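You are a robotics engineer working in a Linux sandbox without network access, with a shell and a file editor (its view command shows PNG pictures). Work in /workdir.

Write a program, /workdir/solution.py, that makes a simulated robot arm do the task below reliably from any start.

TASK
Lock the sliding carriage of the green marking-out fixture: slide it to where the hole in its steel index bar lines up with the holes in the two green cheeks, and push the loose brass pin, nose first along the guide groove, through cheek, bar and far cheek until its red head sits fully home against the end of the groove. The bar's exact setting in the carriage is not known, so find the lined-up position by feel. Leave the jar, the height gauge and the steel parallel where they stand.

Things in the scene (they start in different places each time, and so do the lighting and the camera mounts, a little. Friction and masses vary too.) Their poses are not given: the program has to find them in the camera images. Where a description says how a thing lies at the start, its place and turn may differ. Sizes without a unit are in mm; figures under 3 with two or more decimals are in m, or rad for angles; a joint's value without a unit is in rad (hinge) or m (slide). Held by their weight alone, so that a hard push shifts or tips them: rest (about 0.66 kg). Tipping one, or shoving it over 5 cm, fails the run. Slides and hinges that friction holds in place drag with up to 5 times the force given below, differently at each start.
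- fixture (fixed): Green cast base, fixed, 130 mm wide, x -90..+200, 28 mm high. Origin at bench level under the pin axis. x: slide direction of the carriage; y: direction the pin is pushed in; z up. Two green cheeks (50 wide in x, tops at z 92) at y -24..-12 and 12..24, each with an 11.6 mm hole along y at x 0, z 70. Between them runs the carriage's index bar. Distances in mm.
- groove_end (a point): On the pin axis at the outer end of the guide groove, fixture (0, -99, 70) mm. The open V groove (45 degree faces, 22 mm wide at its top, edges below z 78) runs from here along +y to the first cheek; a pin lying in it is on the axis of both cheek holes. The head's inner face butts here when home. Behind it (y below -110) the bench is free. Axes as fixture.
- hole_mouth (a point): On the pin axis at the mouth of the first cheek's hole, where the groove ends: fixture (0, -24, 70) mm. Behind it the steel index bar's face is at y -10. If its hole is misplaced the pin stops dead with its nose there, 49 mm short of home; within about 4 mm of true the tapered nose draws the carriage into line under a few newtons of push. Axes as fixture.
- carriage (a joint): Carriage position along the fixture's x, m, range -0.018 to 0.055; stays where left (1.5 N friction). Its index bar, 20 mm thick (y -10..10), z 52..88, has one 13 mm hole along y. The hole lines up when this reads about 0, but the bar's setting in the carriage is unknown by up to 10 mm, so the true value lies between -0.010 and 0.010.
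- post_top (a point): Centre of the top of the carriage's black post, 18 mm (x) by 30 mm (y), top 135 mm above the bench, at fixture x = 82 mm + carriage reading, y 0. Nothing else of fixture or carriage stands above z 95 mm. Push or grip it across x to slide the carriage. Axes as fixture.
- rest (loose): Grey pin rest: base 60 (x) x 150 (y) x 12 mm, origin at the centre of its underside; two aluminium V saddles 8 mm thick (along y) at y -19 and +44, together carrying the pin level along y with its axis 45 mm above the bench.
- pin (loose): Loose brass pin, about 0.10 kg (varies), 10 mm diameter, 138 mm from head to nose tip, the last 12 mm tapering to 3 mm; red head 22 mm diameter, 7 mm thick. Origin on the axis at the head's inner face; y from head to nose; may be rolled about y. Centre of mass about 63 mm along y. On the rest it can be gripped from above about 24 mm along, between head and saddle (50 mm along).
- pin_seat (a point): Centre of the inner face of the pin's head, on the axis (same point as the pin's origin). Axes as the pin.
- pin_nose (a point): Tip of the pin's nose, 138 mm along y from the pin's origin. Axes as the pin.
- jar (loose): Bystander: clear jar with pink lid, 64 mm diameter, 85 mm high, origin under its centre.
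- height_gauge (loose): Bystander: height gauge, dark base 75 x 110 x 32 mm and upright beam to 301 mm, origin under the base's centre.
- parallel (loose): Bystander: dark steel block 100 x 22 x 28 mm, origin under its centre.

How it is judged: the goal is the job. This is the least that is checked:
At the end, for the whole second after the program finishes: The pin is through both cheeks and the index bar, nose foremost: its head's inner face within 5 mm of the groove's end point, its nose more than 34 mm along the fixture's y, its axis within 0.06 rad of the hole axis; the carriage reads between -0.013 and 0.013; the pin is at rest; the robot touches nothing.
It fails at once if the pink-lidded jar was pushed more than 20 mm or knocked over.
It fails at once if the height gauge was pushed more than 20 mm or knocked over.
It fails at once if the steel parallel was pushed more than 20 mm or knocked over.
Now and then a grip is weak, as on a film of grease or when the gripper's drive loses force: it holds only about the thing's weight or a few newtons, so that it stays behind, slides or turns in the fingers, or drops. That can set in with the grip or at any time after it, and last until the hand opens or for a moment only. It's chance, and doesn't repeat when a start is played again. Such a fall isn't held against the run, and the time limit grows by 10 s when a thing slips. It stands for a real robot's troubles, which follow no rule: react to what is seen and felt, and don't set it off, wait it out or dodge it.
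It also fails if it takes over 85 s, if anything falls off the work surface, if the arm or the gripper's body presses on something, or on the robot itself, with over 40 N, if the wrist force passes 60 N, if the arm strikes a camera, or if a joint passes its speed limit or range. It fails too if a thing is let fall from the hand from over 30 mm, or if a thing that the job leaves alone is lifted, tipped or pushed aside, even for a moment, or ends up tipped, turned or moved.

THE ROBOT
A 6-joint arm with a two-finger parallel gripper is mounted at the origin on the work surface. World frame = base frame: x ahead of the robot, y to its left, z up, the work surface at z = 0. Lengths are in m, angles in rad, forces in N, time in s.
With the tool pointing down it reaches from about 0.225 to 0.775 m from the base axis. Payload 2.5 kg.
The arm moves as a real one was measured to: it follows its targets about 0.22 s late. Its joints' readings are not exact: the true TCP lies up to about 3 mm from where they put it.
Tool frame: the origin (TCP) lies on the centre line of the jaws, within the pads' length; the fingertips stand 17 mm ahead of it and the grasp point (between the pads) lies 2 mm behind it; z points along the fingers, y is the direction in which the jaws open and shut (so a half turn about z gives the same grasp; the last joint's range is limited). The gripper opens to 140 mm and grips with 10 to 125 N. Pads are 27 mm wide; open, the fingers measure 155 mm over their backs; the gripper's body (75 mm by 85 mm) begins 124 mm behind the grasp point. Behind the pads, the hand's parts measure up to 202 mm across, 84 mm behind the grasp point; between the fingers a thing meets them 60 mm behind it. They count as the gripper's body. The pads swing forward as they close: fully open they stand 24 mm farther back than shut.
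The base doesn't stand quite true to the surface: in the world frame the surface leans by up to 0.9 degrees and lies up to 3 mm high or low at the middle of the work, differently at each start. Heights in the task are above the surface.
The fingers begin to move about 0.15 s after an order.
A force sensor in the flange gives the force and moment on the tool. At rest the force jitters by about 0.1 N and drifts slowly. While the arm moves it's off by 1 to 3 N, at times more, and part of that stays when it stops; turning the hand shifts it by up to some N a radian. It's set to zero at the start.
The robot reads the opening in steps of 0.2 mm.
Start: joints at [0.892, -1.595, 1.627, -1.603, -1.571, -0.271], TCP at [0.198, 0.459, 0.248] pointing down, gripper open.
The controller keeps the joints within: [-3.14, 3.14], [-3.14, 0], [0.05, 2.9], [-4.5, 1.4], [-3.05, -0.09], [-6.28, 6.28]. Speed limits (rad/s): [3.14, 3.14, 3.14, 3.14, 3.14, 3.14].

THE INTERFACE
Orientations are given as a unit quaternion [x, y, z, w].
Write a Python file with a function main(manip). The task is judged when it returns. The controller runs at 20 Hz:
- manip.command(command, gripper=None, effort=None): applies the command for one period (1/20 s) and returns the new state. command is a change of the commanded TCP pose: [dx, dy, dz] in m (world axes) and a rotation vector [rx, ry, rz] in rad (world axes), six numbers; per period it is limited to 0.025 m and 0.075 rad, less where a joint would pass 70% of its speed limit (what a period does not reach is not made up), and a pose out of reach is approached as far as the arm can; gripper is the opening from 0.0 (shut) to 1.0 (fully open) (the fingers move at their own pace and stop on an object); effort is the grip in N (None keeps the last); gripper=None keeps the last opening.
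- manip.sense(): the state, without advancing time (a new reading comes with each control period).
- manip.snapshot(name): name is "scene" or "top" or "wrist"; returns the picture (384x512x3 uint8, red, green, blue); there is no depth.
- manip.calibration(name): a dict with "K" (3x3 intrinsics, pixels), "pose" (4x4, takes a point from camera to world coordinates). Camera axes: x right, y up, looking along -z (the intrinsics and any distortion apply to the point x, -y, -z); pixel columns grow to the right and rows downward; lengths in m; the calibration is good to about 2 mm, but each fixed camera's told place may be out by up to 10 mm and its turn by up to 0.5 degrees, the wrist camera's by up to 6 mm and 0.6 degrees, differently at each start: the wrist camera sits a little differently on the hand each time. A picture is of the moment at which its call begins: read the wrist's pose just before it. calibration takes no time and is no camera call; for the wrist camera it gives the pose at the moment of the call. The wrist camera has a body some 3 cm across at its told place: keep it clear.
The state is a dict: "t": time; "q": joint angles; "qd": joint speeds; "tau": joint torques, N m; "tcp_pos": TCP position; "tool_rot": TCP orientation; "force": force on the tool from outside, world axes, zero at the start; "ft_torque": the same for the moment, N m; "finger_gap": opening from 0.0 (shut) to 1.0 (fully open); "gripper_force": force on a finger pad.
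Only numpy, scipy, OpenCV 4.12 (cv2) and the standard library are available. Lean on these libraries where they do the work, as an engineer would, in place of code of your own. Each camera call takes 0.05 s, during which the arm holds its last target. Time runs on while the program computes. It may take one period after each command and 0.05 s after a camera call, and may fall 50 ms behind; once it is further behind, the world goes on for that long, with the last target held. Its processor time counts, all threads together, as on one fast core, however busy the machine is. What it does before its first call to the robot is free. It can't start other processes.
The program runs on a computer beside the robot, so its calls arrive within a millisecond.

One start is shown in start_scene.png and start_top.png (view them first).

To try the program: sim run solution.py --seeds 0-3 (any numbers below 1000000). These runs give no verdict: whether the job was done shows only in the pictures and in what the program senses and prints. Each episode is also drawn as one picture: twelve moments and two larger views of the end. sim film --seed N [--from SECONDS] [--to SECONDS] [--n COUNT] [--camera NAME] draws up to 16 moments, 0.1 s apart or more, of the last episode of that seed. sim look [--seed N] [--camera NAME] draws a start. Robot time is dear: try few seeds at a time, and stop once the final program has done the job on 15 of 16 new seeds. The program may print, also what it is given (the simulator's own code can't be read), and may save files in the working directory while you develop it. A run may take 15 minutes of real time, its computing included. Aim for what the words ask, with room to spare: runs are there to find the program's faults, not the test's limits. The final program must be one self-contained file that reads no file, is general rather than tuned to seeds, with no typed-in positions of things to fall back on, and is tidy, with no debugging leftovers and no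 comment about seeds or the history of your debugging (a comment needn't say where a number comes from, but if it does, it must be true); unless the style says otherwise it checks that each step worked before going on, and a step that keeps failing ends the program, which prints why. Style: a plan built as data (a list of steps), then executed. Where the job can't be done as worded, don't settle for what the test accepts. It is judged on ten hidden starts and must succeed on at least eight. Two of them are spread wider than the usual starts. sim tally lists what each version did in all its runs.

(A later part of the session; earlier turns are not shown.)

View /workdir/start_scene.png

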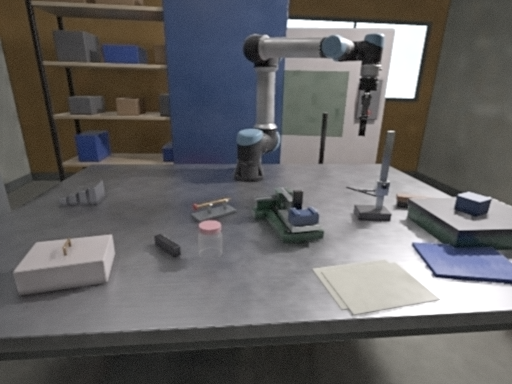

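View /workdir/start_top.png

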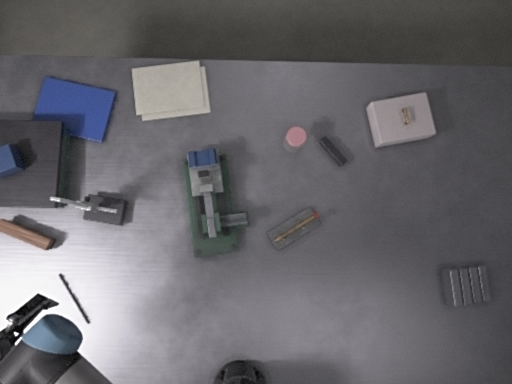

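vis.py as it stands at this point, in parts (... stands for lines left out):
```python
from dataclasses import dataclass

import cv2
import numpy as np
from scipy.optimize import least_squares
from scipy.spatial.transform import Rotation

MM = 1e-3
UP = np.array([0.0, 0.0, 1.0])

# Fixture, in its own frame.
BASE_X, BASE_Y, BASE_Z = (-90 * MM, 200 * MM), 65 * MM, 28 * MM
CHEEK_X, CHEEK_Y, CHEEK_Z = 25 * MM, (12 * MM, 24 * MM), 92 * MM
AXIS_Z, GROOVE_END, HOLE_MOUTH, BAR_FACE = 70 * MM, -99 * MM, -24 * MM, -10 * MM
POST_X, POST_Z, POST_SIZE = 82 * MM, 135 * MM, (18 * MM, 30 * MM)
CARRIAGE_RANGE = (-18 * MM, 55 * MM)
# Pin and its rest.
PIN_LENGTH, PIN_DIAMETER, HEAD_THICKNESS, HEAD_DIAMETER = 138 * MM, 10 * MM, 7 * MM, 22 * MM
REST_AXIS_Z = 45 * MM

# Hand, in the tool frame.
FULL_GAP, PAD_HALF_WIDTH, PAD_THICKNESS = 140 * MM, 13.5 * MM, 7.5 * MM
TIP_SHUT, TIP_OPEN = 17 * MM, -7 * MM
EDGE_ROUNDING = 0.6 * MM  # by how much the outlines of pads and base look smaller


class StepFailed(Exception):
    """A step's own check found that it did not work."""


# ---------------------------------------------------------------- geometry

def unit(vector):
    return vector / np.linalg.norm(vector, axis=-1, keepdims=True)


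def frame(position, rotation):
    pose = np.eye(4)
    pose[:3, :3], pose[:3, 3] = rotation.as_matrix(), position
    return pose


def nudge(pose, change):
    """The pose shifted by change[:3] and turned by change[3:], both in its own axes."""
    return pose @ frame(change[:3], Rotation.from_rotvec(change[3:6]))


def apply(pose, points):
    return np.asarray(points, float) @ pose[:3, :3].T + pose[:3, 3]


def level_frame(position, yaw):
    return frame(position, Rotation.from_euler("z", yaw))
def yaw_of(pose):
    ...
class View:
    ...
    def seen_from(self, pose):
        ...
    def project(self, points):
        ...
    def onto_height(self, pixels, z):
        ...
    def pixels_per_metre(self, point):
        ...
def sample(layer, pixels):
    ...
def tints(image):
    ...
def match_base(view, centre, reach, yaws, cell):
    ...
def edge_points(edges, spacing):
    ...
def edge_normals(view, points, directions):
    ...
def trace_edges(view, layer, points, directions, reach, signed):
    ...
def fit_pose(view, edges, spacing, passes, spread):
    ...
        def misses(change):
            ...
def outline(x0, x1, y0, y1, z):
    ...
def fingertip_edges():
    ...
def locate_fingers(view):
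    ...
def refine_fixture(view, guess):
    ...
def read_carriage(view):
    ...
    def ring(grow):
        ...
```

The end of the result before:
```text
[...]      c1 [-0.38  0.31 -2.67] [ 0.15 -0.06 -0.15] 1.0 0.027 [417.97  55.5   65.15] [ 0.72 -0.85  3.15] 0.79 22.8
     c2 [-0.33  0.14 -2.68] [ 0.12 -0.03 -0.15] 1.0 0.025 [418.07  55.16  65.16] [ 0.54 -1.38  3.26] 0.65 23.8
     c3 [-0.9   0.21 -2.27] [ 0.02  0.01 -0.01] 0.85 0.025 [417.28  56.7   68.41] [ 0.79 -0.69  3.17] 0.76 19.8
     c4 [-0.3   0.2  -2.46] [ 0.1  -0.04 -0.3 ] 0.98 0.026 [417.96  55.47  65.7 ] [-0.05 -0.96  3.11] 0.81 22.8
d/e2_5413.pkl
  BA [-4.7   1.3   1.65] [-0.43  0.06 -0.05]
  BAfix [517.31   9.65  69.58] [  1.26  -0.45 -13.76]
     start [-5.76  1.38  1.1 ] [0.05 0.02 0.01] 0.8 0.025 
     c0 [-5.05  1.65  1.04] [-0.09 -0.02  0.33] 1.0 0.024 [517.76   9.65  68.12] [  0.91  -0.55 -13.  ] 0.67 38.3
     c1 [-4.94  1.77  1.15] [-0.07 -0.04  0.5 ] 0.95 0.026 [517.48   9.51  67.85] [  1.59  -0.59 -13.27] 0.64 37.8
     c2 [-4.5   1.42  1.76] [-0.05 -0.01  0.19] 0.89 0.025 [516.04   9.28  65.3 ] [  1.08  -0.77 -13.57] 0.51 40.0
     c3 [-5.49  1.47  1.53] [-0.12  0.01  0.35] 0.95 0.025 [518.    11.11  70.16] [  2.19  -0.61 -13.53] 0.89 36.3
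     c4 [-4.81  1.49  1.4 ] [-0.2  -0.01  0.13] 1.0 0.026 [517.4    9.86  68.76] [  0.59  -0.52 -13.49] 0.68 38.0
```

```bash
cd /workdir; cat > head.txt <<'E'
"""Lock the marking-out fixture's carriage with the brass pin.

The top camera finds the fixture and the pin roughly. The wrist camera, corrected against the
hand's own fingertips, measures them. The carriage is slid to a trial setting, the pin is laid in
the groove, and the shut fingertips push on its head. If the nose stops on the index bar, the next
setting is tried. The job is the list PLAN at the end of the file, which main() executes.

Lengths are in m, angles in rad, forces in N. Poses are 4x4 matrices.
"""
from collections import Counter
E
cat > rest.txt <<'E'


@dataclass
class PinSighting:
    """The pixels of the centre of the pin's head and of the far end of its shank in a view."""
    view: View
    head: np.ndarray
    nose: np.ndarray


def trace_shank(view, brass, start, end):
    """Follow the brass shank from start towards its expected end; the pixel where it ends, or None."""
    first, last = view.project([start, end])
    along = unit(last - first)
    across = along[::-1] * [1, -1]
    length = np.linalg.norm(last - first)
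    width = PIN_DIAMETER * view.pixels_per_metre((start + end) / 2)

    stations = np.arange(0, 0.85 * length)
    offsets = np.arange(-width - 2, width + 2.1, 0.5)
    cuts = sample(brass, first + stations[:, None, None] * along + offsets[:, None] * across)
    level = np.percentile(cuts.max(axis=1), 75)
    weights = np.clip(cuts - 0.35 * level, 0, 0.3 * level)
    seen = cuts.max(axis=1) > 0.6 * level
    if level < 0.015 or seen.mean() < 0.4:
        return None
    middles = weights[seen] @ offsets / weights[seen].sum(axis=1)
    line = np.poly1d(theilslopes(middles, stations[seen], method="joint")[:2])

    stations = np.arange(0, 1.3 * length, 0.25)
    pixels = first + stations[:, None] * along + line(stations)[:, None] * across
    shank = np.max([sample(brass, pixels[None] + k * width * across)[0] for k in (-0.2, 0, 0.2)], axis=0)
    return pixels[np.argmax(np.cumsum((shank > 0.25 * level) - 0.5))]


def red_heads(view, red, height):
    """The centre pixels of the red patches that have the size of the pin's head."""
    count, labels, stats, _ = cv2.connectedComponentsWithStats((red > 0.1).astype(np.uint8))
    heads = []
    for label in range(1, count):
        if stats[label, cv2.CC_STAT_AREA] < 3:
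            continue
        rows, columns = np.nonzero(labels == label)
        weights = np.minimum(red[rows, columns], 0.6 * red[rows, columns].max()) - 0.05
        centre = np.average(np.c_[columns, rows], axis=0, weights=weights)
        size = stats[label, 2:4].max() / view.pixels_per_metre(view.onto_height(centre, height))
        if 0.25 * HEAD_DIAMETER < size < 1.8 * HEAD_DIAMETER:
            heads.append(centre)
    return heads


def sight_pin(view, height):
    """Look for a red head with a brass shank, lying at about the given height; None if unseen."""
    _, brass, red = tints(view.image)
    turns = np.radians(np.arange(0, 360, 1.0))
    axes = np.c_[np.cos(turns), np.sin(turns), np.zeros_like(turns)]
    reaches = np.linspace(0.015, 0.12, 30)[:, None]
    best_score, best = 0.4, None
    for pixel in red_heads(view, red, height):
        head = view.onto_height(pixel, height)
        rays = head + axes[:, None] * reaches
        aside = 15 * MM * np.cross(UP, axes)[:, None]
        middle, left, right = (sample(brass, view.project(rays + k * aside)) for k in (0, 1, -1))
        ridge = middle - np.maximum(left, right)
        best_ray = ridge.mean(axis=1).argmax()
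        score = np.clip(ridge[best_ray] / 0.03, 0, 1).mean()
        if score > best_score:
            best_score, best = score, (pixel, head, axes[best_ray])
    if best is None:
        return None
    pixel, head, axis = best
    nose = trace_shank(view, brass, head + 12 * MM * axis, head + PIN_LENGTH * axis)
    return None if nose is None else PinSighting(view, pixel, nose)


def pin_frame(position, yaw, pitch):
    """The pin's origin with x along its axis and y level."""
    return frame(position, Rotation.from_euler("ZY", [yaw, pitch]))


def pin_at_height(sighting, height):
    head, nose = sighting.view.onto_height([sighting.head, sighting.nose], height)
    axis = unit(nose - head)
    return pin_frame(head + axis * HEAD_THICKNESS / 2, np.arctan2(axis[1], axis[0]), 0)


def fit_pin(sightings, guess, pitch_spread):
    """The pin's frame from one or more sightings and its known length, and the largest pixel miss."""
    ends = [[-HEAD_THICKNESS / 2, 0, 0], [PIN_LENGTH, 0, 0]]

    def misses(x):
        points = apply(pin_frame(x[:3], *x[3:]), ends)
        pixels = [s.view.project(points) - [s.head, s.nose] for s in sightings]
        return np.r_[np.ravel(pixels), x[4] / pitch_spread]

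    fit = least_squares(misses, np.r_[guess[:3, 3], yaw_of(guess), 0], x_scale=[MM] * 3 + [0.01] * 2)
    return pin_frame(fit.x[:3], *fit.x[3:]), abs(fit.fun).max()


def clutter(view):
    """Bench points at which the view shows the outline of something."""
    light = cv2.GaussianBlur(np.log(view.image.astype(np.float32) + 20), (0, 0), 1.5)
    slope = np.hypot(*np.gradient(light, axis=(0, 1))).max(axis=2)
    return view.onto_height(np.argwhere(slope > 0.035)[:, ::-1], 0.01)


# ------------------------------------------------------------------- robot

class Robot:
    """Smooth and force-guarded moves, the gripper and the cameras."""

    def __init__(self, manip):
        self.manip = manip
        self.state = manip.sense()
        self.target = self.pose
        self.hand_as_seen = np.eye(4)
        self.zero = np.zeros(3)

    @property
    def pose(self):
        return frame(self.state["tcp_pos"], Rotation.from_quat(self.state["tool_rot"]))

    @property
    def force(self):
        return self.state["force"] - self.zero

    @property
    def gap(self):
        return self.state["finger_gap"] * FULL_GAP

    def look(self, camera):
        self.state = self.manip.sense()
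        calibration = self.manip.calibration(camera)
        view = View(self.manip.snapshot(camera), np.array(calibration["K"]), np.array(calibration["pose"]))
        if camera == "wrist":
            view.pose = self.pose @ view.seen_from(self.pose @ self.hand_as_seen).pose
        return view

    def tick(self, target=None, **gripper):
        """One control period, towards the target or holding the last one."""
        target = self.target if target is None else target
        self.state = self.manip.command(difference(self.target, target), **gripper)
        self.target = target

    def wait(self, seconds):
        for _ in range(round(seconds / PERIOD)):
            self.tick()

    def tare(self):
        readings = []
        for _ in range(4):
            self.tick()
            readings.append(self.state["force"])
        self.zero = np.mean(readings, axis=0)

    def order_gap(self, gap, effort=None):
        self.tick(gripper=gap / FULL_GAP, effort=effort)

    def set_gap(self, gap, effort=None):
        """Move the fingers and wait until they stand still."""
        self.order_gap(gap, effort)
        self.wait(0.2)
        for _ in range(30):
            before = self.gap
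            self.tick()
            if abs(self.gap - before) < 0.1 * MM:
                break

    def arrived(self, tolerance):
        miss = difference(self.pose, self.target)
        return np.linalg.norm(miss[:3]) < tolerance and np.linalg.norm(miss[3:]) < 6 * tolerance

    def move(self, goal, tolerance=0.5 * MM, speed=0.45, limit=np.inf):
        """Go straight to the goal with a smooth start and stop; give up at a force over the limit."""
        for _ in range(3):
            start, change = self.target, difference(self.target, goal)
            distance, angle = np.linalg.norm(change[:3]), np.linalg.norm(change[3:])
            duration = np.pi / 2 * max(distance / speed, angle / TURN_SPEED,
                                       np.sqrt(2 * distance / ACCELERATION))
            count = int(duration / PERIOD) + 1
            for i in range(1, count + 20):
                share = (1 - np.cos(np.pi * min(i / count, 1))) / 2
                self.tick(displaced(start, share * change))
                if np.linalg.norm(self.force) > limit:
                    self.recoil(unit(change[:3]), 10 * MM)
                    raise StepFailed("the hand met something on its way")
                if i >= count and self.arrived(tolerance):
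                    return
            if self.arrived(tolerance + MM):
                return
            self.target = self.pose  # the controller does not make up what it could not reach
        raise StepFailed("the arm cannot reach its goal")

    def rise(self, height):
        self.move(shifted(self.target, UP * max(0, height - self.target[2, 3])), VIA)

    def travel(self, goal, height, tolerance=0.5 * MM):
        """Go up to the height, across, and down to the goal."""
        self.rise(height)
        if goal[2, 3] < height - VIA:
            self.move(shifted(goal, UP * (height - goal[2, 3])), VIA)
        self.move(goal, tolerance)

    def recoil(self, direction, distance=3 * MM):
        """Pull the target back at once: the arm is stiff and would go on pressing."""
        lead = (self.target[:3, 3] - self.state["tcp_pos"]) @ direction
        self.tick(shifted(self.target, -direction * min(lead + distance, 0.024)))
        self.wait(0.15)

    def feel(self, direction, legs):
        """Advance through legs of (distance from here, speed, force limit).

        Returns the hand's pose where the force against it passed the limit, or None.
        """
        start, done = self.target, 0.0
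        path = []
        for end, speed, limit in legs:
            count = int(np.ceil(max(0, end - done) / (speed * PERIOD)))
            path += [(distance, limit) for distance in np.linspace(done, end, count + 1)[1:]]
            done = max(done, end)
        for distance, limit in path + [(done, legs[-1][2])] * 6:
            self.tick(shifted(start, direction * distance))
            if -self.force @ direction > limit or np.linalg.norm(self.force) > OVERLOAD:
                contact = self.pose
                self.recoil(direction)
                return contact
        return None


# ------------------------------------------------------------------- steps

@dataclass
class Job:
    """What the steps know and share."""
    robot: Robot
    fixture: np.ndarray = None
    pin: np.ndarray = None
    pin_on_rest: bool = True
    obstacles: np.ndarray = None
    carriage: float = None
    settings_tried: int = 0
    nose_in_hand: np.ndarray = None
    seat: float = None  # fixture y of the inner face of the pin's head

    def hand_at(self, x, y, z):
        """The hand pointing down at a fixture point, its jaws across the groove."""
        return level_frame(apply(self.fixture, [x, y, z]), yaw_of(self.fixture) + np.pi / 2) @ POINT_DOWN

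    def in_fixture(self, pose):
        return apply(np.linalg.inv(self.fixture), pose[:3, 3])


def require(condition, complaint):
    if not condition:
        raise StepFailed(complaint)


def survey(job):
    view = job.robot.look("top")
    green = cv2.GaussianBlur(np.clip(tints(view.image)[0], 0, 0.03), (0, 0), 10)
    centre = view.onto_height(cv2.minMaxLoc(green)[3], BASE_Z)
    job.fixture, score = match_base(view, centre, 0.15, np.radians(np.arange(0, 360, 4)), 6 * MM)
    require(score > 0.25, "the green fixture is not in the top picture")
    sighting = sight_pin(view, REST_AXIS_Z)
    require(sighting, "the pin is not in the top picture")
    job.pin = pin_at_height(sighting, REST_AXIS_Z)
    rest = edge_points(outline(-10 * MM, 148 * MM, -32 * MM, 32 * MM, 0), 10 * MM)[0]
    base = edge_points(outline(*BASE_X, -BASE_Y, BASE_Y, 0), 10 * MM)[0]
    job.obstacles = np.concatenate([clutter(view), apply(job.pin, rest), apply(job.fixture, base)])


def go_over_fixture(job):
    job.robot.travel(job.hand_at(0.05, -0.07, 0.17), OVER_GAUGE_Z)


def shift_viewpoint(job):
    job.robot.move(nudge(job.robot.target, np.array([-15, -10, -10, 0, 0, 0]) * MM))


def measure_fixture(job):
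    robot = job.robot
    view = robot.look("wrist")
    correction, quality = locate_fingers(view.seen_from(robot.pose))
    require(quality > 0.6, "the fingertips are unclear in the wrist picture")
    robot.hand_as_seen = robot.hand_as_seen @ correction

    view = robot.look("wrist")
    yaws = yaw_of(job.fixture) + np.radians(np.arange(-6, 7, 1.5))
    guess, score = match_base(view, job.fixture[:3, 3], 0.04, yaws, 3 * MM)
    require(score > 0.4, "the fixture is not in the wrist picture")
    fixture, quality = refine_fixture(view, guess)
    require(quality > 0.45, "the fixture's edges are unclear in the wrist picture")
    job.fixture = fixture
    job.carriage = read_carriage(view.seen_from(fixture))


def slide_carriage(job):
    """Take the post between the pads and move it to the next trial setting."""
    robot = job.robot
    require(job.settings_tried < len(TRIAL_SETTINGS), "the pin entered the bar at no setting")
    setting = TRIAL_SETTINGS[job.settings_tried]
    grip_z = POST_Z - 20 * MM + TIP_SHUT
    robot.rise(OVER_POST_Z)
    robot.order_gap(POST_OPENING)
    robot.move(job.hand_at(POST_X + job.carriage, 0, OVER_POST_Z), 3 * MM)
    robot.move(job.hand_at(POST_X + job.carriage, 0, grip_z), 2 * MM)
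    robot.set_gap(0, POST_GRIP)
    if abs(robot.gap - POST_SIZE[0]) < 3 * MM:
        robot.move(job.hand_at(POST_X + setting, 0, grip_z), speed=0.08)
        job.carriage = setting
    gap = robot.gap
    robot.set_gap(POST_OPENING)
    robot.rise(OVER_POST_Z)
    require(abs(gap - POST_SIZE[0]) < 2 * MM, f"the jaws stood at {gap / MM:.1f} mm on the post")
    job.settings_tried += 1


def hand_on_pin(pin, depth):
    """The hand square to the pin at its grip point, the fingertips reaching depth past its axis."""
    return shifted(pin, pin[:3, :3] @ [GRIP_ALONG, 0, TIP_SHUT - depth]) @ POINT_DOWN


def measure_pin(job):
    """One look from above is enough on the rest, where the pin is level; elsewhere it takes two."""
    robot = job.robot
    robot.order_gap(LOOK_OPENING)
    sightings = []
    for aside, height in [(0, 0.12)] if job.pin_on_rest else [(0.06, 0.16), (0, 0.15)]:
        over = level_frame(job.pin[:3, 3] * [1, 1, 0], yaw_of(job.pin))
        goal = shifted(over, over[:3, :3] @ [-0.01, aside, height]) @ POINT_DOWN
        robot.travel(goal, max(height, OVER_POST_Z * (not sightings)), MM)
        sightings.append(sight_pin(robot.look("wrist"), job.pin[2, 3]))
        require(sightings[-1], "the pin is not in the wrist picture")
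    job.pin, miss = fit_pin(sightings, job.pin, 0.01 if job.pin_on_rest else 0.1)
    require(miss < 2.5, "the pin moved or is partly hidden")
    require(-0.01 < job.pin[2, 3] < 0.12 and job.pin[2, 2] > 0.85, "the pin does not lie where it can be gripped")


def see_nose(job):
    """Where the held pin's nose appears, in the tool frame; None if the shank is not seen."""
    robot = job.robot
    view = robot.look("wrist").seen_from(robot.pose)
    z = job.nose_in_hand[2]
    start, end = np.array([25 * MM, 0, z]), np.array([PIN_LENGTH - GRIP_ALONG, 0, z])
    pixel = trace_shank(view, tints(view.image)[1], start, end)
    return None if pixel is None else view.onto_height(pixel, z)


def holds_pin_level(job, tolerance=4 * MM):
    nose = see_nose(job)
    return (abs(job.robot.gap - PIN_DIAMETER) < 2 * MM and nose is not None
            and np.linalg.norm(nose - job.nose_in_hand) < tolerance)


def grip_pin(job):
    robot = job.robot
    robot.order_gap(PIN_OPENING)
    down = -job.pin[:3, 2]
    robot.move(hand_on_pin(job.pin, -0.025), 2 * MM)
    if job.pin_on_rest:
        robot.move(hand_on_pin(job.pin, GRIP_DEPTH), MM)
    else:
        robot.tare()
        floor = robot.feel(down, [(0.027, 0.03, 4), (0.025 + GRIP_DEPTH, 0.005, 2.5)])
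        if floor is not None:
            robot.move(shifted(floor, -down * CLOSING_CLEARANCE))
    robot.set_gap(0, PIN_GRIP)
    depth = apply(np.linalg.inv(robot.pose), job.pin[:3, 3])[2]
    job.nose_in_hand = np.array([PIN_LENGTH - GRIP_ALONG, 0, depth])
    require(holds_pin_level(job, 8 * MM), "the pin is not between the pads")
    job.nose_in_hand = see_nose(job)
    require(job.nose_in_hand is not None, "the pin's nose is not seen")


def lift_pin(job):
    """Lift the pin just clear and see that it follows; if it does not, put it back."""
    robot = job.robot
    gripped = robot.target
    robot.move(shifted(gripped, 18 * MM * UP), 2 * MM)
    if not holds_pin_level(job):
        robot.tare()
        robot.feel(-UP, [(12 * MM, 0.03, 10), (17.5 * MM, 0.01, 8)])
        raise StepFailed("the pin stayed behind or turned in the fingers")
    job.pin_on_rest = False


def let_go(job):
    job.robot.set_gap(PIN_OPENING)
    job.robot.move(shifted(job.robot.target, 0.05 * UP), VIA)


def hand_for_nose(job, y, above):
    """The hand's pose that puts the held pin's nose at fixture y, this far above the hole axis."""
    along, _, depth = job.nose_in_hand
    return job.hand_at(0, y - along, AXIS_Z + depth + above)


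def carry_pin(job):
    job.robot.travel(hand_for_nose(job, NOSE_LANDING, CARRY_Z - AXIS_Z), CARRY_Z, 3 * MM)
    require(holds_pin_level(job), "the pin slipped on the way")


def lay_pin(job):
    """Lower the pin until it touches the groove."""
    robot = job.robot
    robot.tare()
    robot.move(hand_for_nose(job, NOSE_LANDING, 7 * MM), speed=0.2, limit=15)
    require(holds_pin_level(job, 12 * MM), "the pin slipped over the groove")
    robot.tare()
    contact = robot.feel(-UP, [(10 * MM, 0.006, 1.5)])
    robot.move(hand_for_nose(job, NOSE_LANDING, 0) if contact is None else shifted(contact, 0.7 * MM * UP))


def nose_in_groove(job):
    """The fixture y at which the pin lying in the groove ends or goes out of sight."""
    view = job.robot.look("wrist").seen_from(job.fixture)
    start, end = np.array([0, GROOVE_END - 10 * MM, AXIS_Z]), np.array([0, HOLE_MOUTH - 5 * MM, AXIS_Z])
    pixel = trace_shank(view, tints(view.image)[1], start, end)
    require(pixel is not None, "the pin is not in the groove")
    x, y, _ = view.onto_height(pixel, AXIS_Z)
    require(abs(x) < 4 * MM, "the pin lies beside the groove")
    return y


def start_pin(job):
    """Feed the nose into the first cheek, which keeps the pin from tipping out of the groove."""
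    robot = job.robot
    nose = nose_in_groove(job)
    room = GROOVE_END - 5 * MM - PAD_HALF_WIDTH - job.in_fixture(robot.target)[1]
    robot.tare()
    legs = [(HOLE_MOUTH - 3 * MM - nose, 0.025, 8), (NOSE_STARTED - nose, 0.008, 8)]
    contact = robot.feel(job.fixture[:3, 1], [(min(end, room), speed, limit) for end, speed, limit in legs])
    if contact is not None:
        require(nose + (contact - robot.target)[:3, 3] @ job.fixture[:3, 1] is not None, "")
    require(nose_in_groove(job) > HOLE_MOUTH - 2 * MM, "the nose did not go into the cheek")


def release_pin(job):
    """Open and back off past the head."""
    robot = job.robot
    robot.set_gap(PIN_OPENING)
    y = job.in_fixture(robot.target)[1] - GRIP_ALONG - HEAD_THICKNESS - PAD_HALF_WIDTH
    robot.move(job.hand_at(0, y - 12 * MM, PUSH_Z), 2 * MM)


def see_seat(job):
    """Measure how far the pin has gone in, from its red head."""
    view = job.robot.look("wrist").seen_from(job.fixture)
    heads = [view.onto_height(pixel, AXIS_Z) for pixel in red_heads(view, tints(view.image)[2], AXIS_Z)]
    heads = [y for x, y, _ in heads if abs(x) < 5 * MM and HOLE_MOUTH - PIN_LENGTH - 10 * MM < y < 0]
    require(heads, "the pin's head is not in line with the groove")
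    job.seat = min(heads) + HEAD_THICKNESS / 2


def hand_behind_head(job, clearance):
    return job.hand_at(0, job.seat - HEAD_THICKNESS - PAD_HALF_WIDTH - clearance, PUSH_Z)


def return_to_head(job):
    job.robot.order_gap(0)
    job.robot.travel(hand_behind_head(job, 10 * MM), OVER_POST_Z, 2 * MM)


def push_pin(job):
    """Push on the head with shut fingers, creeping where the nose may meet the bar and before home."""
    robot = job.robot
    if robot.gap > MM:
        robot.set_gap(0, POST_GRIP)
    robot.move(hand_behind_head(job, 4 * MM), MM)
    robot.tare()
    seat = job.in_fixture(robot.target)[1] + PAD_HALF_WIDTH + HEAD_THICKNESS
    at_bar, home = BAR_FACE - PIN_LENGTH - seat, GROOVE_END - seat
    contact = robot.feel(job.fixture[:3, 1], [
        (at_bar - 3 * MM, 0.015, PUSH_FORCE), (at_bar + 4 * MM, CREEP, PUSH_FORCE),
        (at_bar + 15 * MM, 0.01, DRAW_FORCE), (home - 4 * MM, 0.03, DRAW_FORCE),
        (home + 5 * MM, CREEP, PUSH_FORCE)])
    require(contact is not None, "the fingers felt no stop")
    job.seat = job.in_fixture(contact)[1] + PAD_HALF_WIDTH + HEAD_THICKNESS
    robot.move(hand_behind_head(job, 10 * MM), 3 * MM)
    short = GROOVE_END - job.seat
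    require(short < 3 * MM, f"the pin stopped {short / MM:.0f} mm short of home")


def confirm_home(job):
    see_seat(job)
    require(abs(job.seat - GROOVE_END) < 3 * MM, "the head is not seen at the groove's end")


def withdraw(job):
    job.robot.rise(OVER_POST_Z)


def clear_patch(job):
    """The nearest hand pose, at bench level, with room for the pin to lie in front of it."""
    here = job.in_fixture(job.robot.pose)
    spots = np.array([(x, y, 0) for x in np.arange(-0.3, 0.2, 0.02) for y in np.arange(-0.4, -0.1, 0.02)])
    lanes = apply(job.fixture, spots[:, None] + np.outer(np.linspace(-0.02, 0.14, 9), [0, 1, 0]))[..., :2]
    room = cKDTree(job.obstacles[:, :2]).query(lanes)[0].min(axis=1)
    radii = np.linalg.norm(lanes, axis=-1)
    in_reach = (radii.min(axis=1) > 0.3) & (radii.max(axis=1) < 0.7)
    merit = np.minimum(room, 0.08) - 0.1 * np.linalg.norm((spots - here)[:, :2], axis=1)
    best = np.argmax(np.where(in_reach, merit, -np.inf))
    require(room[best] > 0.03, "there is no clear patch of bench for the pin")
    return job.hand_at(*spots[best])


def back_out(job):
    """Draw the nose clear of the cheek."""
    job.robot.move(shifted(job.robot.target, -0.03 * job.fixture[:3, 1]), 3 * MM, speed=0.08)


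def set_pin_down(job):
    """Lay a pin that has turned in the fingers on the bench, swinging it level about its nose."""
    robot = job.robot
    robot.rise(CARRY_Z)
    if robot.gap > PIN_DIAMETER / 2:
        spot, forward = clear_patch(job), job.fixture[:3, 1]
        radius, low = PIN_LENGTH - GRIP_ALONG, TIP_SHUT + 12 * MM
        robot.move(shifted(spot, radius * forward + CARRY_Z * UP), VIA)
        robot.order_gap(0, LIGHT_GRIP)
        robot.move(shifted(spot, radius * forward + (low + radius) * UP), VIA)
        for angle in np.linspace(np.pi / 2, 0, 36):
            robot.tick(shifted(spot, radius * (1 - np.cos(angle)) * forward
                               + (low + radius * np.sin(angle)) * UP))
        robot.wait(0.4)
        robot.tare()
        robot.feel(-UP, [(8 * MM, 0.008, 4)])
        let_go(job)


def find_loose_pin(job):
    """Look for the pin from above, standing further back from the fixture each time it is not seen."""
    robot = job.robot
    robot.order_gap(LOOK_OPENING)
    job.pin_on_rest = False
    here = job.in_fixture(robot.target)
    for x, y, z in [(here[0], here[1] - 0.04, 0.17), (0, -0.3, 0.28), (-0.15, -0.15, 0.32)]:
        robot.travel(job.hand_at(x, y, z), z, 3 * MM)
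        for camera in ("wrist", "top"):
            sighting = sight_pin(robot.look(camera), 0.02)
            if sighting:
                job.pin = pin_at_height(sighting, 0.02)
                return
    raise StepFailed("the pin is nowhere to be seen")


# -------------------------------------------------------------------- plan

@dataclass(frozen=True)
class Step:
    """An action that checks itself. After a failure the remedies run and the plan resumes."""
    action: Callable
    remedies: tuple = ()
    resume: Callable = None  # the action to go on from; the failed one by default
    tries: int = 3


REGRIP = dict(remedies=(set_pin_down, find_loose_pin), resume=measure_pin)

PLAN = [
    Step(survey),
    Step(go_over_fixture),
    Step(measure_fixture, remedies=(shift_viewpoint,)),
    Step(slide_carriage),
    Step(measure_pin, remedies=(find_loose_pin,), tries=4),
    Step(grip_pin, remedies=(let_go,), resume=measure_pin),
    Step(lift_pin, remedies=(let_go,), resume=measure_pin),
    Step(carry_pin, **REGRIP),
    Step(lay_pin, **REGRIP),
    Step(start_pin, remedies=(back_out, set_pin_down, find_loose_pin), resume=measure_pin),
    Step(release_pin),
    Step(see_seat, remedies=(find_loose_pin,), resume=measure_pin),
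    Step(push_pin, remedies=(slide_carriage, return_to_head), tries=len(TRIAL_SETTINGS)),
    Step(confirm_home, resume=push_pin),
    Step(withdraw),
]


def execute(plan, job):
    """Run the plan; returns why it had to stop, or None when every step has worked."""
    actions = [step.action for step in plan]
    failures = Counter()
    agenda = list(plan)
    while agenda:
        step = agenda.pop(0)
        try:
            step.action(job)
        except StepFailed as failure:
            reason = f"{step.action.__name__}: {failure}"
            print(f"{job.robot.state['t']:.1f} s  {reason}")
            failures[step.action] += 1
            if failures[step.action] >= step.tries:
                return reason
            again = plan[actions.index(step.resume):] if step.resume else [step] + agenda
            agenda = [Step(remedy) for remedy in step.remedies] + again
    return None


def main(manip):
    job = Job(Robot(manip))
    reason = execute(PLAN, job)
    print(f"Gave up at {reason}" if reason else "The pin is home and the carriage is locked.")
E
python3 - <<'E'
v=open('vis.py').read(); r=open('rest.txt').read()
v=v.replace("from dataclasses import dataclass\n","from dataclasses import dataclass\nfrom typing import Callable\n").replace("from scipy.spatial.transform import Rotation\n","from scipy.spatial import cKDTree\nfrom scipy.spatial.transform import Rotation\nfrom scipy.stats import theilslopes\n")
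v=v.replace("look smaller\n",'''look smaller
POINT_DOWN = np.diag([1.0, -1.0, -1.0, 1.0])

# Motion.
PERIOD, TURN_SPEED, ACCELERATION = 0.05, 1.3, 2.0
VIA = 12 * MM  # how near a waypoint is near enough
CREEP = 0.004  # speed at which a hard stop may be met
OVER_GAUGE_Z, OVER_POST_Z = 0.34, 0.17
CARRY_Z = 0.2  # a pin that swings down in the fingers still clears the rest
PUSH_Z = AXIS_Z - 7 * MM + TIP_SHUT

# Grips and pushes.
LOOK_OPENING, POST_OPENING, PIN_OPENING = 70 * MM, 50 * MM, 36 * MM
GRIP_ALONG, GRIP_DEPTH = 22 * MM, 14 * MM  # from the head; fingertips past the pin's axis
CLOSING_CLEARANCE = 2.5 * MM  # the pads swing forward as they close
POST_GRIP, PIN_GRIP, LIGHT_GRIP = 40, 25, 10
PUSH_FORCE, DRAW_FORCE, OVERLOAD = 14, 22, 30
NOSE_LANDING, NOSE_STARTED = HOLE_MOUTH - 10 * MM, BAR_FACE - 4 * MM

# The nose finds the hole from 4 mm away, so the first three settings cover the bar's +-10 mm.
TRIAL_SETTINGS = np.array([0, 7, -7, -3.5, 3.5, 10.5, -10.5]) * MM
''')
v=v.replace('''def apply(pose''','''def shifted(pose, offset):
    result = pose.copy()
    result[:3, 3] += offset
    return result


def difference(start, goal):
    """The shift and rotation vector, in world axes, from one pose to another."""
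    turn = Rotation.from_matrix(goal[:3, :3] @ start[:3, :3].T)
    return np.r_[goal[:3, 3] - start[:3, 3], turn.as_rotvec()]


def displaced(pose, change):
    """The pose moved by such a difference."""
    return frame(pose[:3, 3] + change[:3], Rotation.from_rotvec(change[3:]) * Rotation.from_matrix(pose[:3, :3]))


def apply(pose''')
r=r.replace('''    robot.tare()
    legs = [(HOLE_MOUTH''','''    start = job.in_fixture(robot.target)[1]
    robot.tare()
    legs = [(HOLE_MOUTH''').replace('''        require(nose + (contact - robot.target)[:3, 3] @ job.fixture[:3, 1] is not None, "")
''','''        reached = nose + job.in_fixture(contact)[1] - start
        require(reached > HOLE_MOUTH + 6 * MM, "the nose met the cheek beside its hole")
''').replace('''    room = GROOVE_END - 5 * MM - PAD_HALF_WIDTH - job.in_fixture(robot.target)[1]
    start = job.in_fixture(robot.target)[1]
''','''    start = job.in_fixture(robot.target)[1]
    room = GROOVE_END - 5 * MM - PAD_HALF_WIDTH - start
''')
open('solution.py','w').write(open('head.txt').read()+v+r)
E
cat > hook.txt <<'E'

# ---- development logging
import pickle, sys
np.set_printoptions(precision=1,suppress=True,linewidth=160)
_main=main; LOG=[]; PICS=[]; CUR=['']
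_tick=Robot.tick; _look=Robot.look; _feel=Robot.feel
def tick(self,target=None,**g):
    _tick(self,target,**g); s=self.state; LOG.append((s['t'],CUR[0],s['tcp_pos'],self.target[:3,3].copy(),self.force,s['ft_torque'],self.gap,s['gripper_force']))
def look(self,c):
    v=_look(self,c); PICS.append((self.state['t'],CUR[0],c,v.image,v.K,v.pose.copy(),self.pose)); return v
def feel(self,d,legs):
    n=len(LOG); p0=self.target[:3,3]; c=_feel(self,d,legs); F=np.array([l[4] for l in LOG[n:]]); k=np.linalg.norm(F,axis=1).argmax()
    print('     feel',CUR[0],None if c is None else round((c[:3,3]-p0)@d*1e3,1),'peak(tool)',F[k]@self.pose[:3,:3], '' if c is None else JOB[0].in_fixture(c)*1e3); return c
Robot.tick=tick; Robot.look=look; Robot.feel=feel
_sn=see_nose; _ng=nose_in_groove
def see_nose(job):
    n=_sn(job); NOTE.append('nose %s gap %.1f'%(None if n is None else n*1e3,job.robot.gap*1e3)); return n
def nose_in_groove(job):
    n=_ng(job); NOTE.append('ng %.1f'%(n*1e3)); return n
NOTE=[]; JOB=[None]; _Step=Step
def prof(fr,ev,arg): pass
def execute(plan,job):
    actions=[s.action for s in plan]; failures=Counter(); agenda=list(plan); JOB[0]=job
    while agenda:
        step=agenda.pop(0); n=CUR[0]=step.action.__name__; NOTE.clear()
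        try:
            if 'inject' in globals(): inject(n,job)
            step.action(job)
            if n=='measure_fixture': NOTE.append(f'{job.fixture[:3,3]*1e3} yaw {np.degrees(yaw_of(job.fixture)):.1f} c {job.carriage*1e3:.1f} cam {job.robot.hand_as_seen[:3,3]*1e3}')
            if n in('measure_pin','find_loose_pin'): NOTE.append(f'{job.pin[:3,3]*1e3} yaw {np.degrees(yaw_of(job.pin)):.1f} pitch {-np.degrees(job.pin[2,0]):.1f}')
            if n in('see_seat','push_pin','confirm_home'): NOTE.append(f'seat {job.seat*1e3:.1f}')
            if NOTE: print(f"{job.robot.state['t']:.1f} {n}",*NOTE)
        except StepFailed as f:
            reason=f"{n}: {f}"; print(f"{job.robot.state['t']:.1f} FAIL {reason}",*NOTE); failures[step.action]+=1
            if failures[step.action]>=step.tries: return reason
            again=plan[actions.index(step.resume):] if step.resume else [step]+agenda
            agenda=[Step(r) for r in step.remedies]+again
def main(m):
    try: _main(m)
    finally:
        k='d/r_%d.pkl'%int(PICS[0][3].astype(int).sum()%100000); pickle.dump((LOG,PICS,JOB[0].fixture),open(k,'wb')); print(k)
E
cat > dev.sh <<'E'
cat solution.py hook.txt $2 > dev.py; sim run dev.py --seeds $1 | cut -c1-220
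E
sh dev.sh 0,1
```

```text
seed 0: ran (51.61 s, 0.06 s of it while the program computed)
  peaks (forces smoothed over 0.04 s; joint_speed as a share of its limit): {'wrist_N': 15.02, 'joint_speed': 0.48}
  printed:
    4.3 measure_fixture [523.8  42.4   0.1] yaw -16.2 c 45.8 cam [-4.1  1.8 -1.5]
    11.6 measure_pin [ 490.8 -421.6   46.8] yaw 111.7 pitch -0.0
    13.5 grip_pin nose [115.8   0.4   3.1] gap 8.1 nose [115.8   0.5   3.1] gap 8.1
    14.1 lift_pin nose [116.    0.4   3.1] gap 8.1
    16.4 carry_pin nose [116.6   0.3   3.1] gap 8.1
         feel lay_pin 1.9 peak(tool) [-0.   1.2 -2. ] [   0.2 -149.8   78.2]
    19.3 lay_pin nose [116.4   0.4   3.1] gap 8.1
         feel start_pin None peak(tool) [-0.8  0.6 -0.6] 
    21.8 start_pin ng -32.5 ng -20.6
    23.0 see_seat seat -155.3
         feel push_pin 12.5 peak(tool) [-15.1  -0.7  -0.5] [   0.1 -167.3   80.2]
    26.9 FAIL push_pin: the pin stopped 48 mm short of home
         feel push_pin 3.9 peak(tool) [-15.4  -0.5  -0.3] [   0.1 -167.4   80.2]
    35.9 FAIL push_pin: the pin stopped 48 mm short of home
         feel push_pin 52.5 peak(tool) [-15.7  -1.5  -1. ] [   0.1 -118.9   80.1]
    49.6 push_pin seat -98.4
    49.6 confirm_home seat -100.6
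    The pin is home and the carriage is locked.
    d/r_26629.pkl
seed 1: ran (15.16 s, 0.06 s of it while the program computed)
  peaks (forces smoothed over 0.04 s; joint_speed as a share of its limit): {'wrist_N': 10.62, 'joint_speed': 0.42}
  printed:
    4.0 measure_fixture [580.  184.3   1.7] yaw 16.1 c 25.3 cam [-2.6 -4.  -0.5]
    8.4 FAIL slide_carriage: the jaws stood at 16.0 mm on the post
    11.6 FAIL slide_carriage: the jaws stood at 16.0 mm on the post
    13.9 FAIL slide_carriage: the jaws stood at 16.0 mm on the post
    Gave up at slide_carriage: the jaws stood at 16.0 mm on the post
    d/r_92981.pkl
seed 0 drawn, picture: /workdir/pics/film_13_0.png
seed 1 drawn, picture: /workdir/pics/film_13_1.png
2 run
```

View /workdir/pics/film_13_0.png

```bash
cd /workdir; cat > pl.py <<'E'
import pickle,sys,cv2,numpy as np
LOG,PICS,F=pickle.load(open(sys.argv[1],'rb'))
last=None
for l in LOG:
    if l[1]!=last: print(round(l[0],1),l[1],end='; '); last=l[1]
t=np.array([l[0] for l in LOG]); f=np.array([l[4] for l in LOG])@F[:3,:3]; p=(np.array([l[2] for l in LOG])-F[:3,3])@F[:3,:3]*1e3
t0,t1=(map(float,sys.argv[2:4]) if len(sys.argv)>3 else (0,t[-1]))
im=np.full((900,1500,3),255,np.uint8); X=(t-t0)/(t1-t0)*1500
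for k in range(int(t0),int(t1)+1): x=int((k-t0)/(t1-t0)*1500); cv2.line(im,(x,0),(x,900),(230,)*3); cv2.putText(im,str(k),(x,12),0,.35,(0,0,0))
for v in range(-20,21,5): cv2.line(im,(0,230-v*10),(1500,230-v*10),(220,)*3); cv2.putText(im,str(v),(0,230-v*10),0,.35,(0,0,0))
for i,c in enumerate([(0,0,255),(0,160,0),(255,0,0)]):
    cv2.polylines(im,[np.c_[X,230-f[:,i]*10].astype(np.int32)],False,c); cv2.polylines(im,[np.c_[X,690-p[:,i]*.9].astype(np.int32)],False,c)
cv2.polylines(im,[np.c_[X,890-np.array([l[6] for l in LOG])*1e3].astype(np.int32)],False,(0,0,0))
cv2.imwrite('p.png',im)
ims=[]
for q in PICS:
    a=q[3][...,::-1].copy(); cv2.putText(a,f'{q[0]:.1f} {q[1]}',(5,15),0,.5,(0,255,255)); ims.append(a)
ims=[a for a,q in zip(ims,PICS) if t0<=q[0]<=t1+1][:20]
while len(ims)%4: ims.append(ims[0]*0)
cv2.imwrite('m.png',np.vstack([np.hstack(ims[i:i+4]) for i in range(0,len(ims),4)]))
E
python3 pl.py d/r_26629.pkl
```

View /workdir/p.png

View /workdir/m.png

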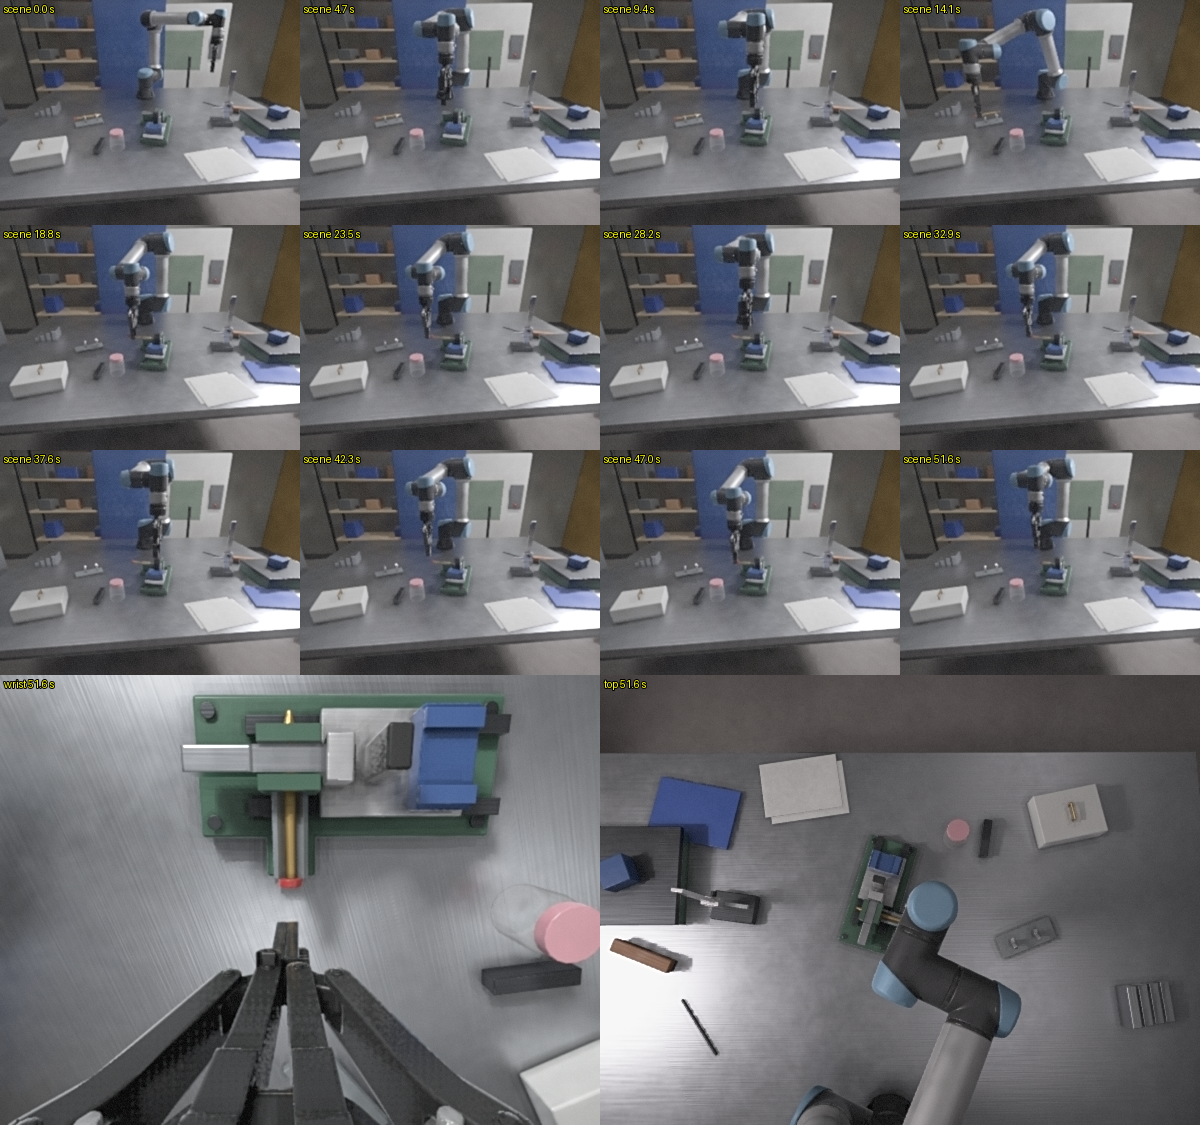

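```text
0.2 go_over_fixture; 4.4 slide_carriage; 9.0 measure_pin; 11.7 grip_pin; 13.6 lift_pin; 14.2 carry_pin; 16.5 lay_pin; 19.4 start_pin; 21.9 release_pin; 23.1 push_pin; 26.9 slide_carriage; 31.3 return_to_head; 33.2 push_pin; 36.0 slide_carriage; 40.9 return_to_head; 42.8 push_pin; 49.7 withdraw;
```

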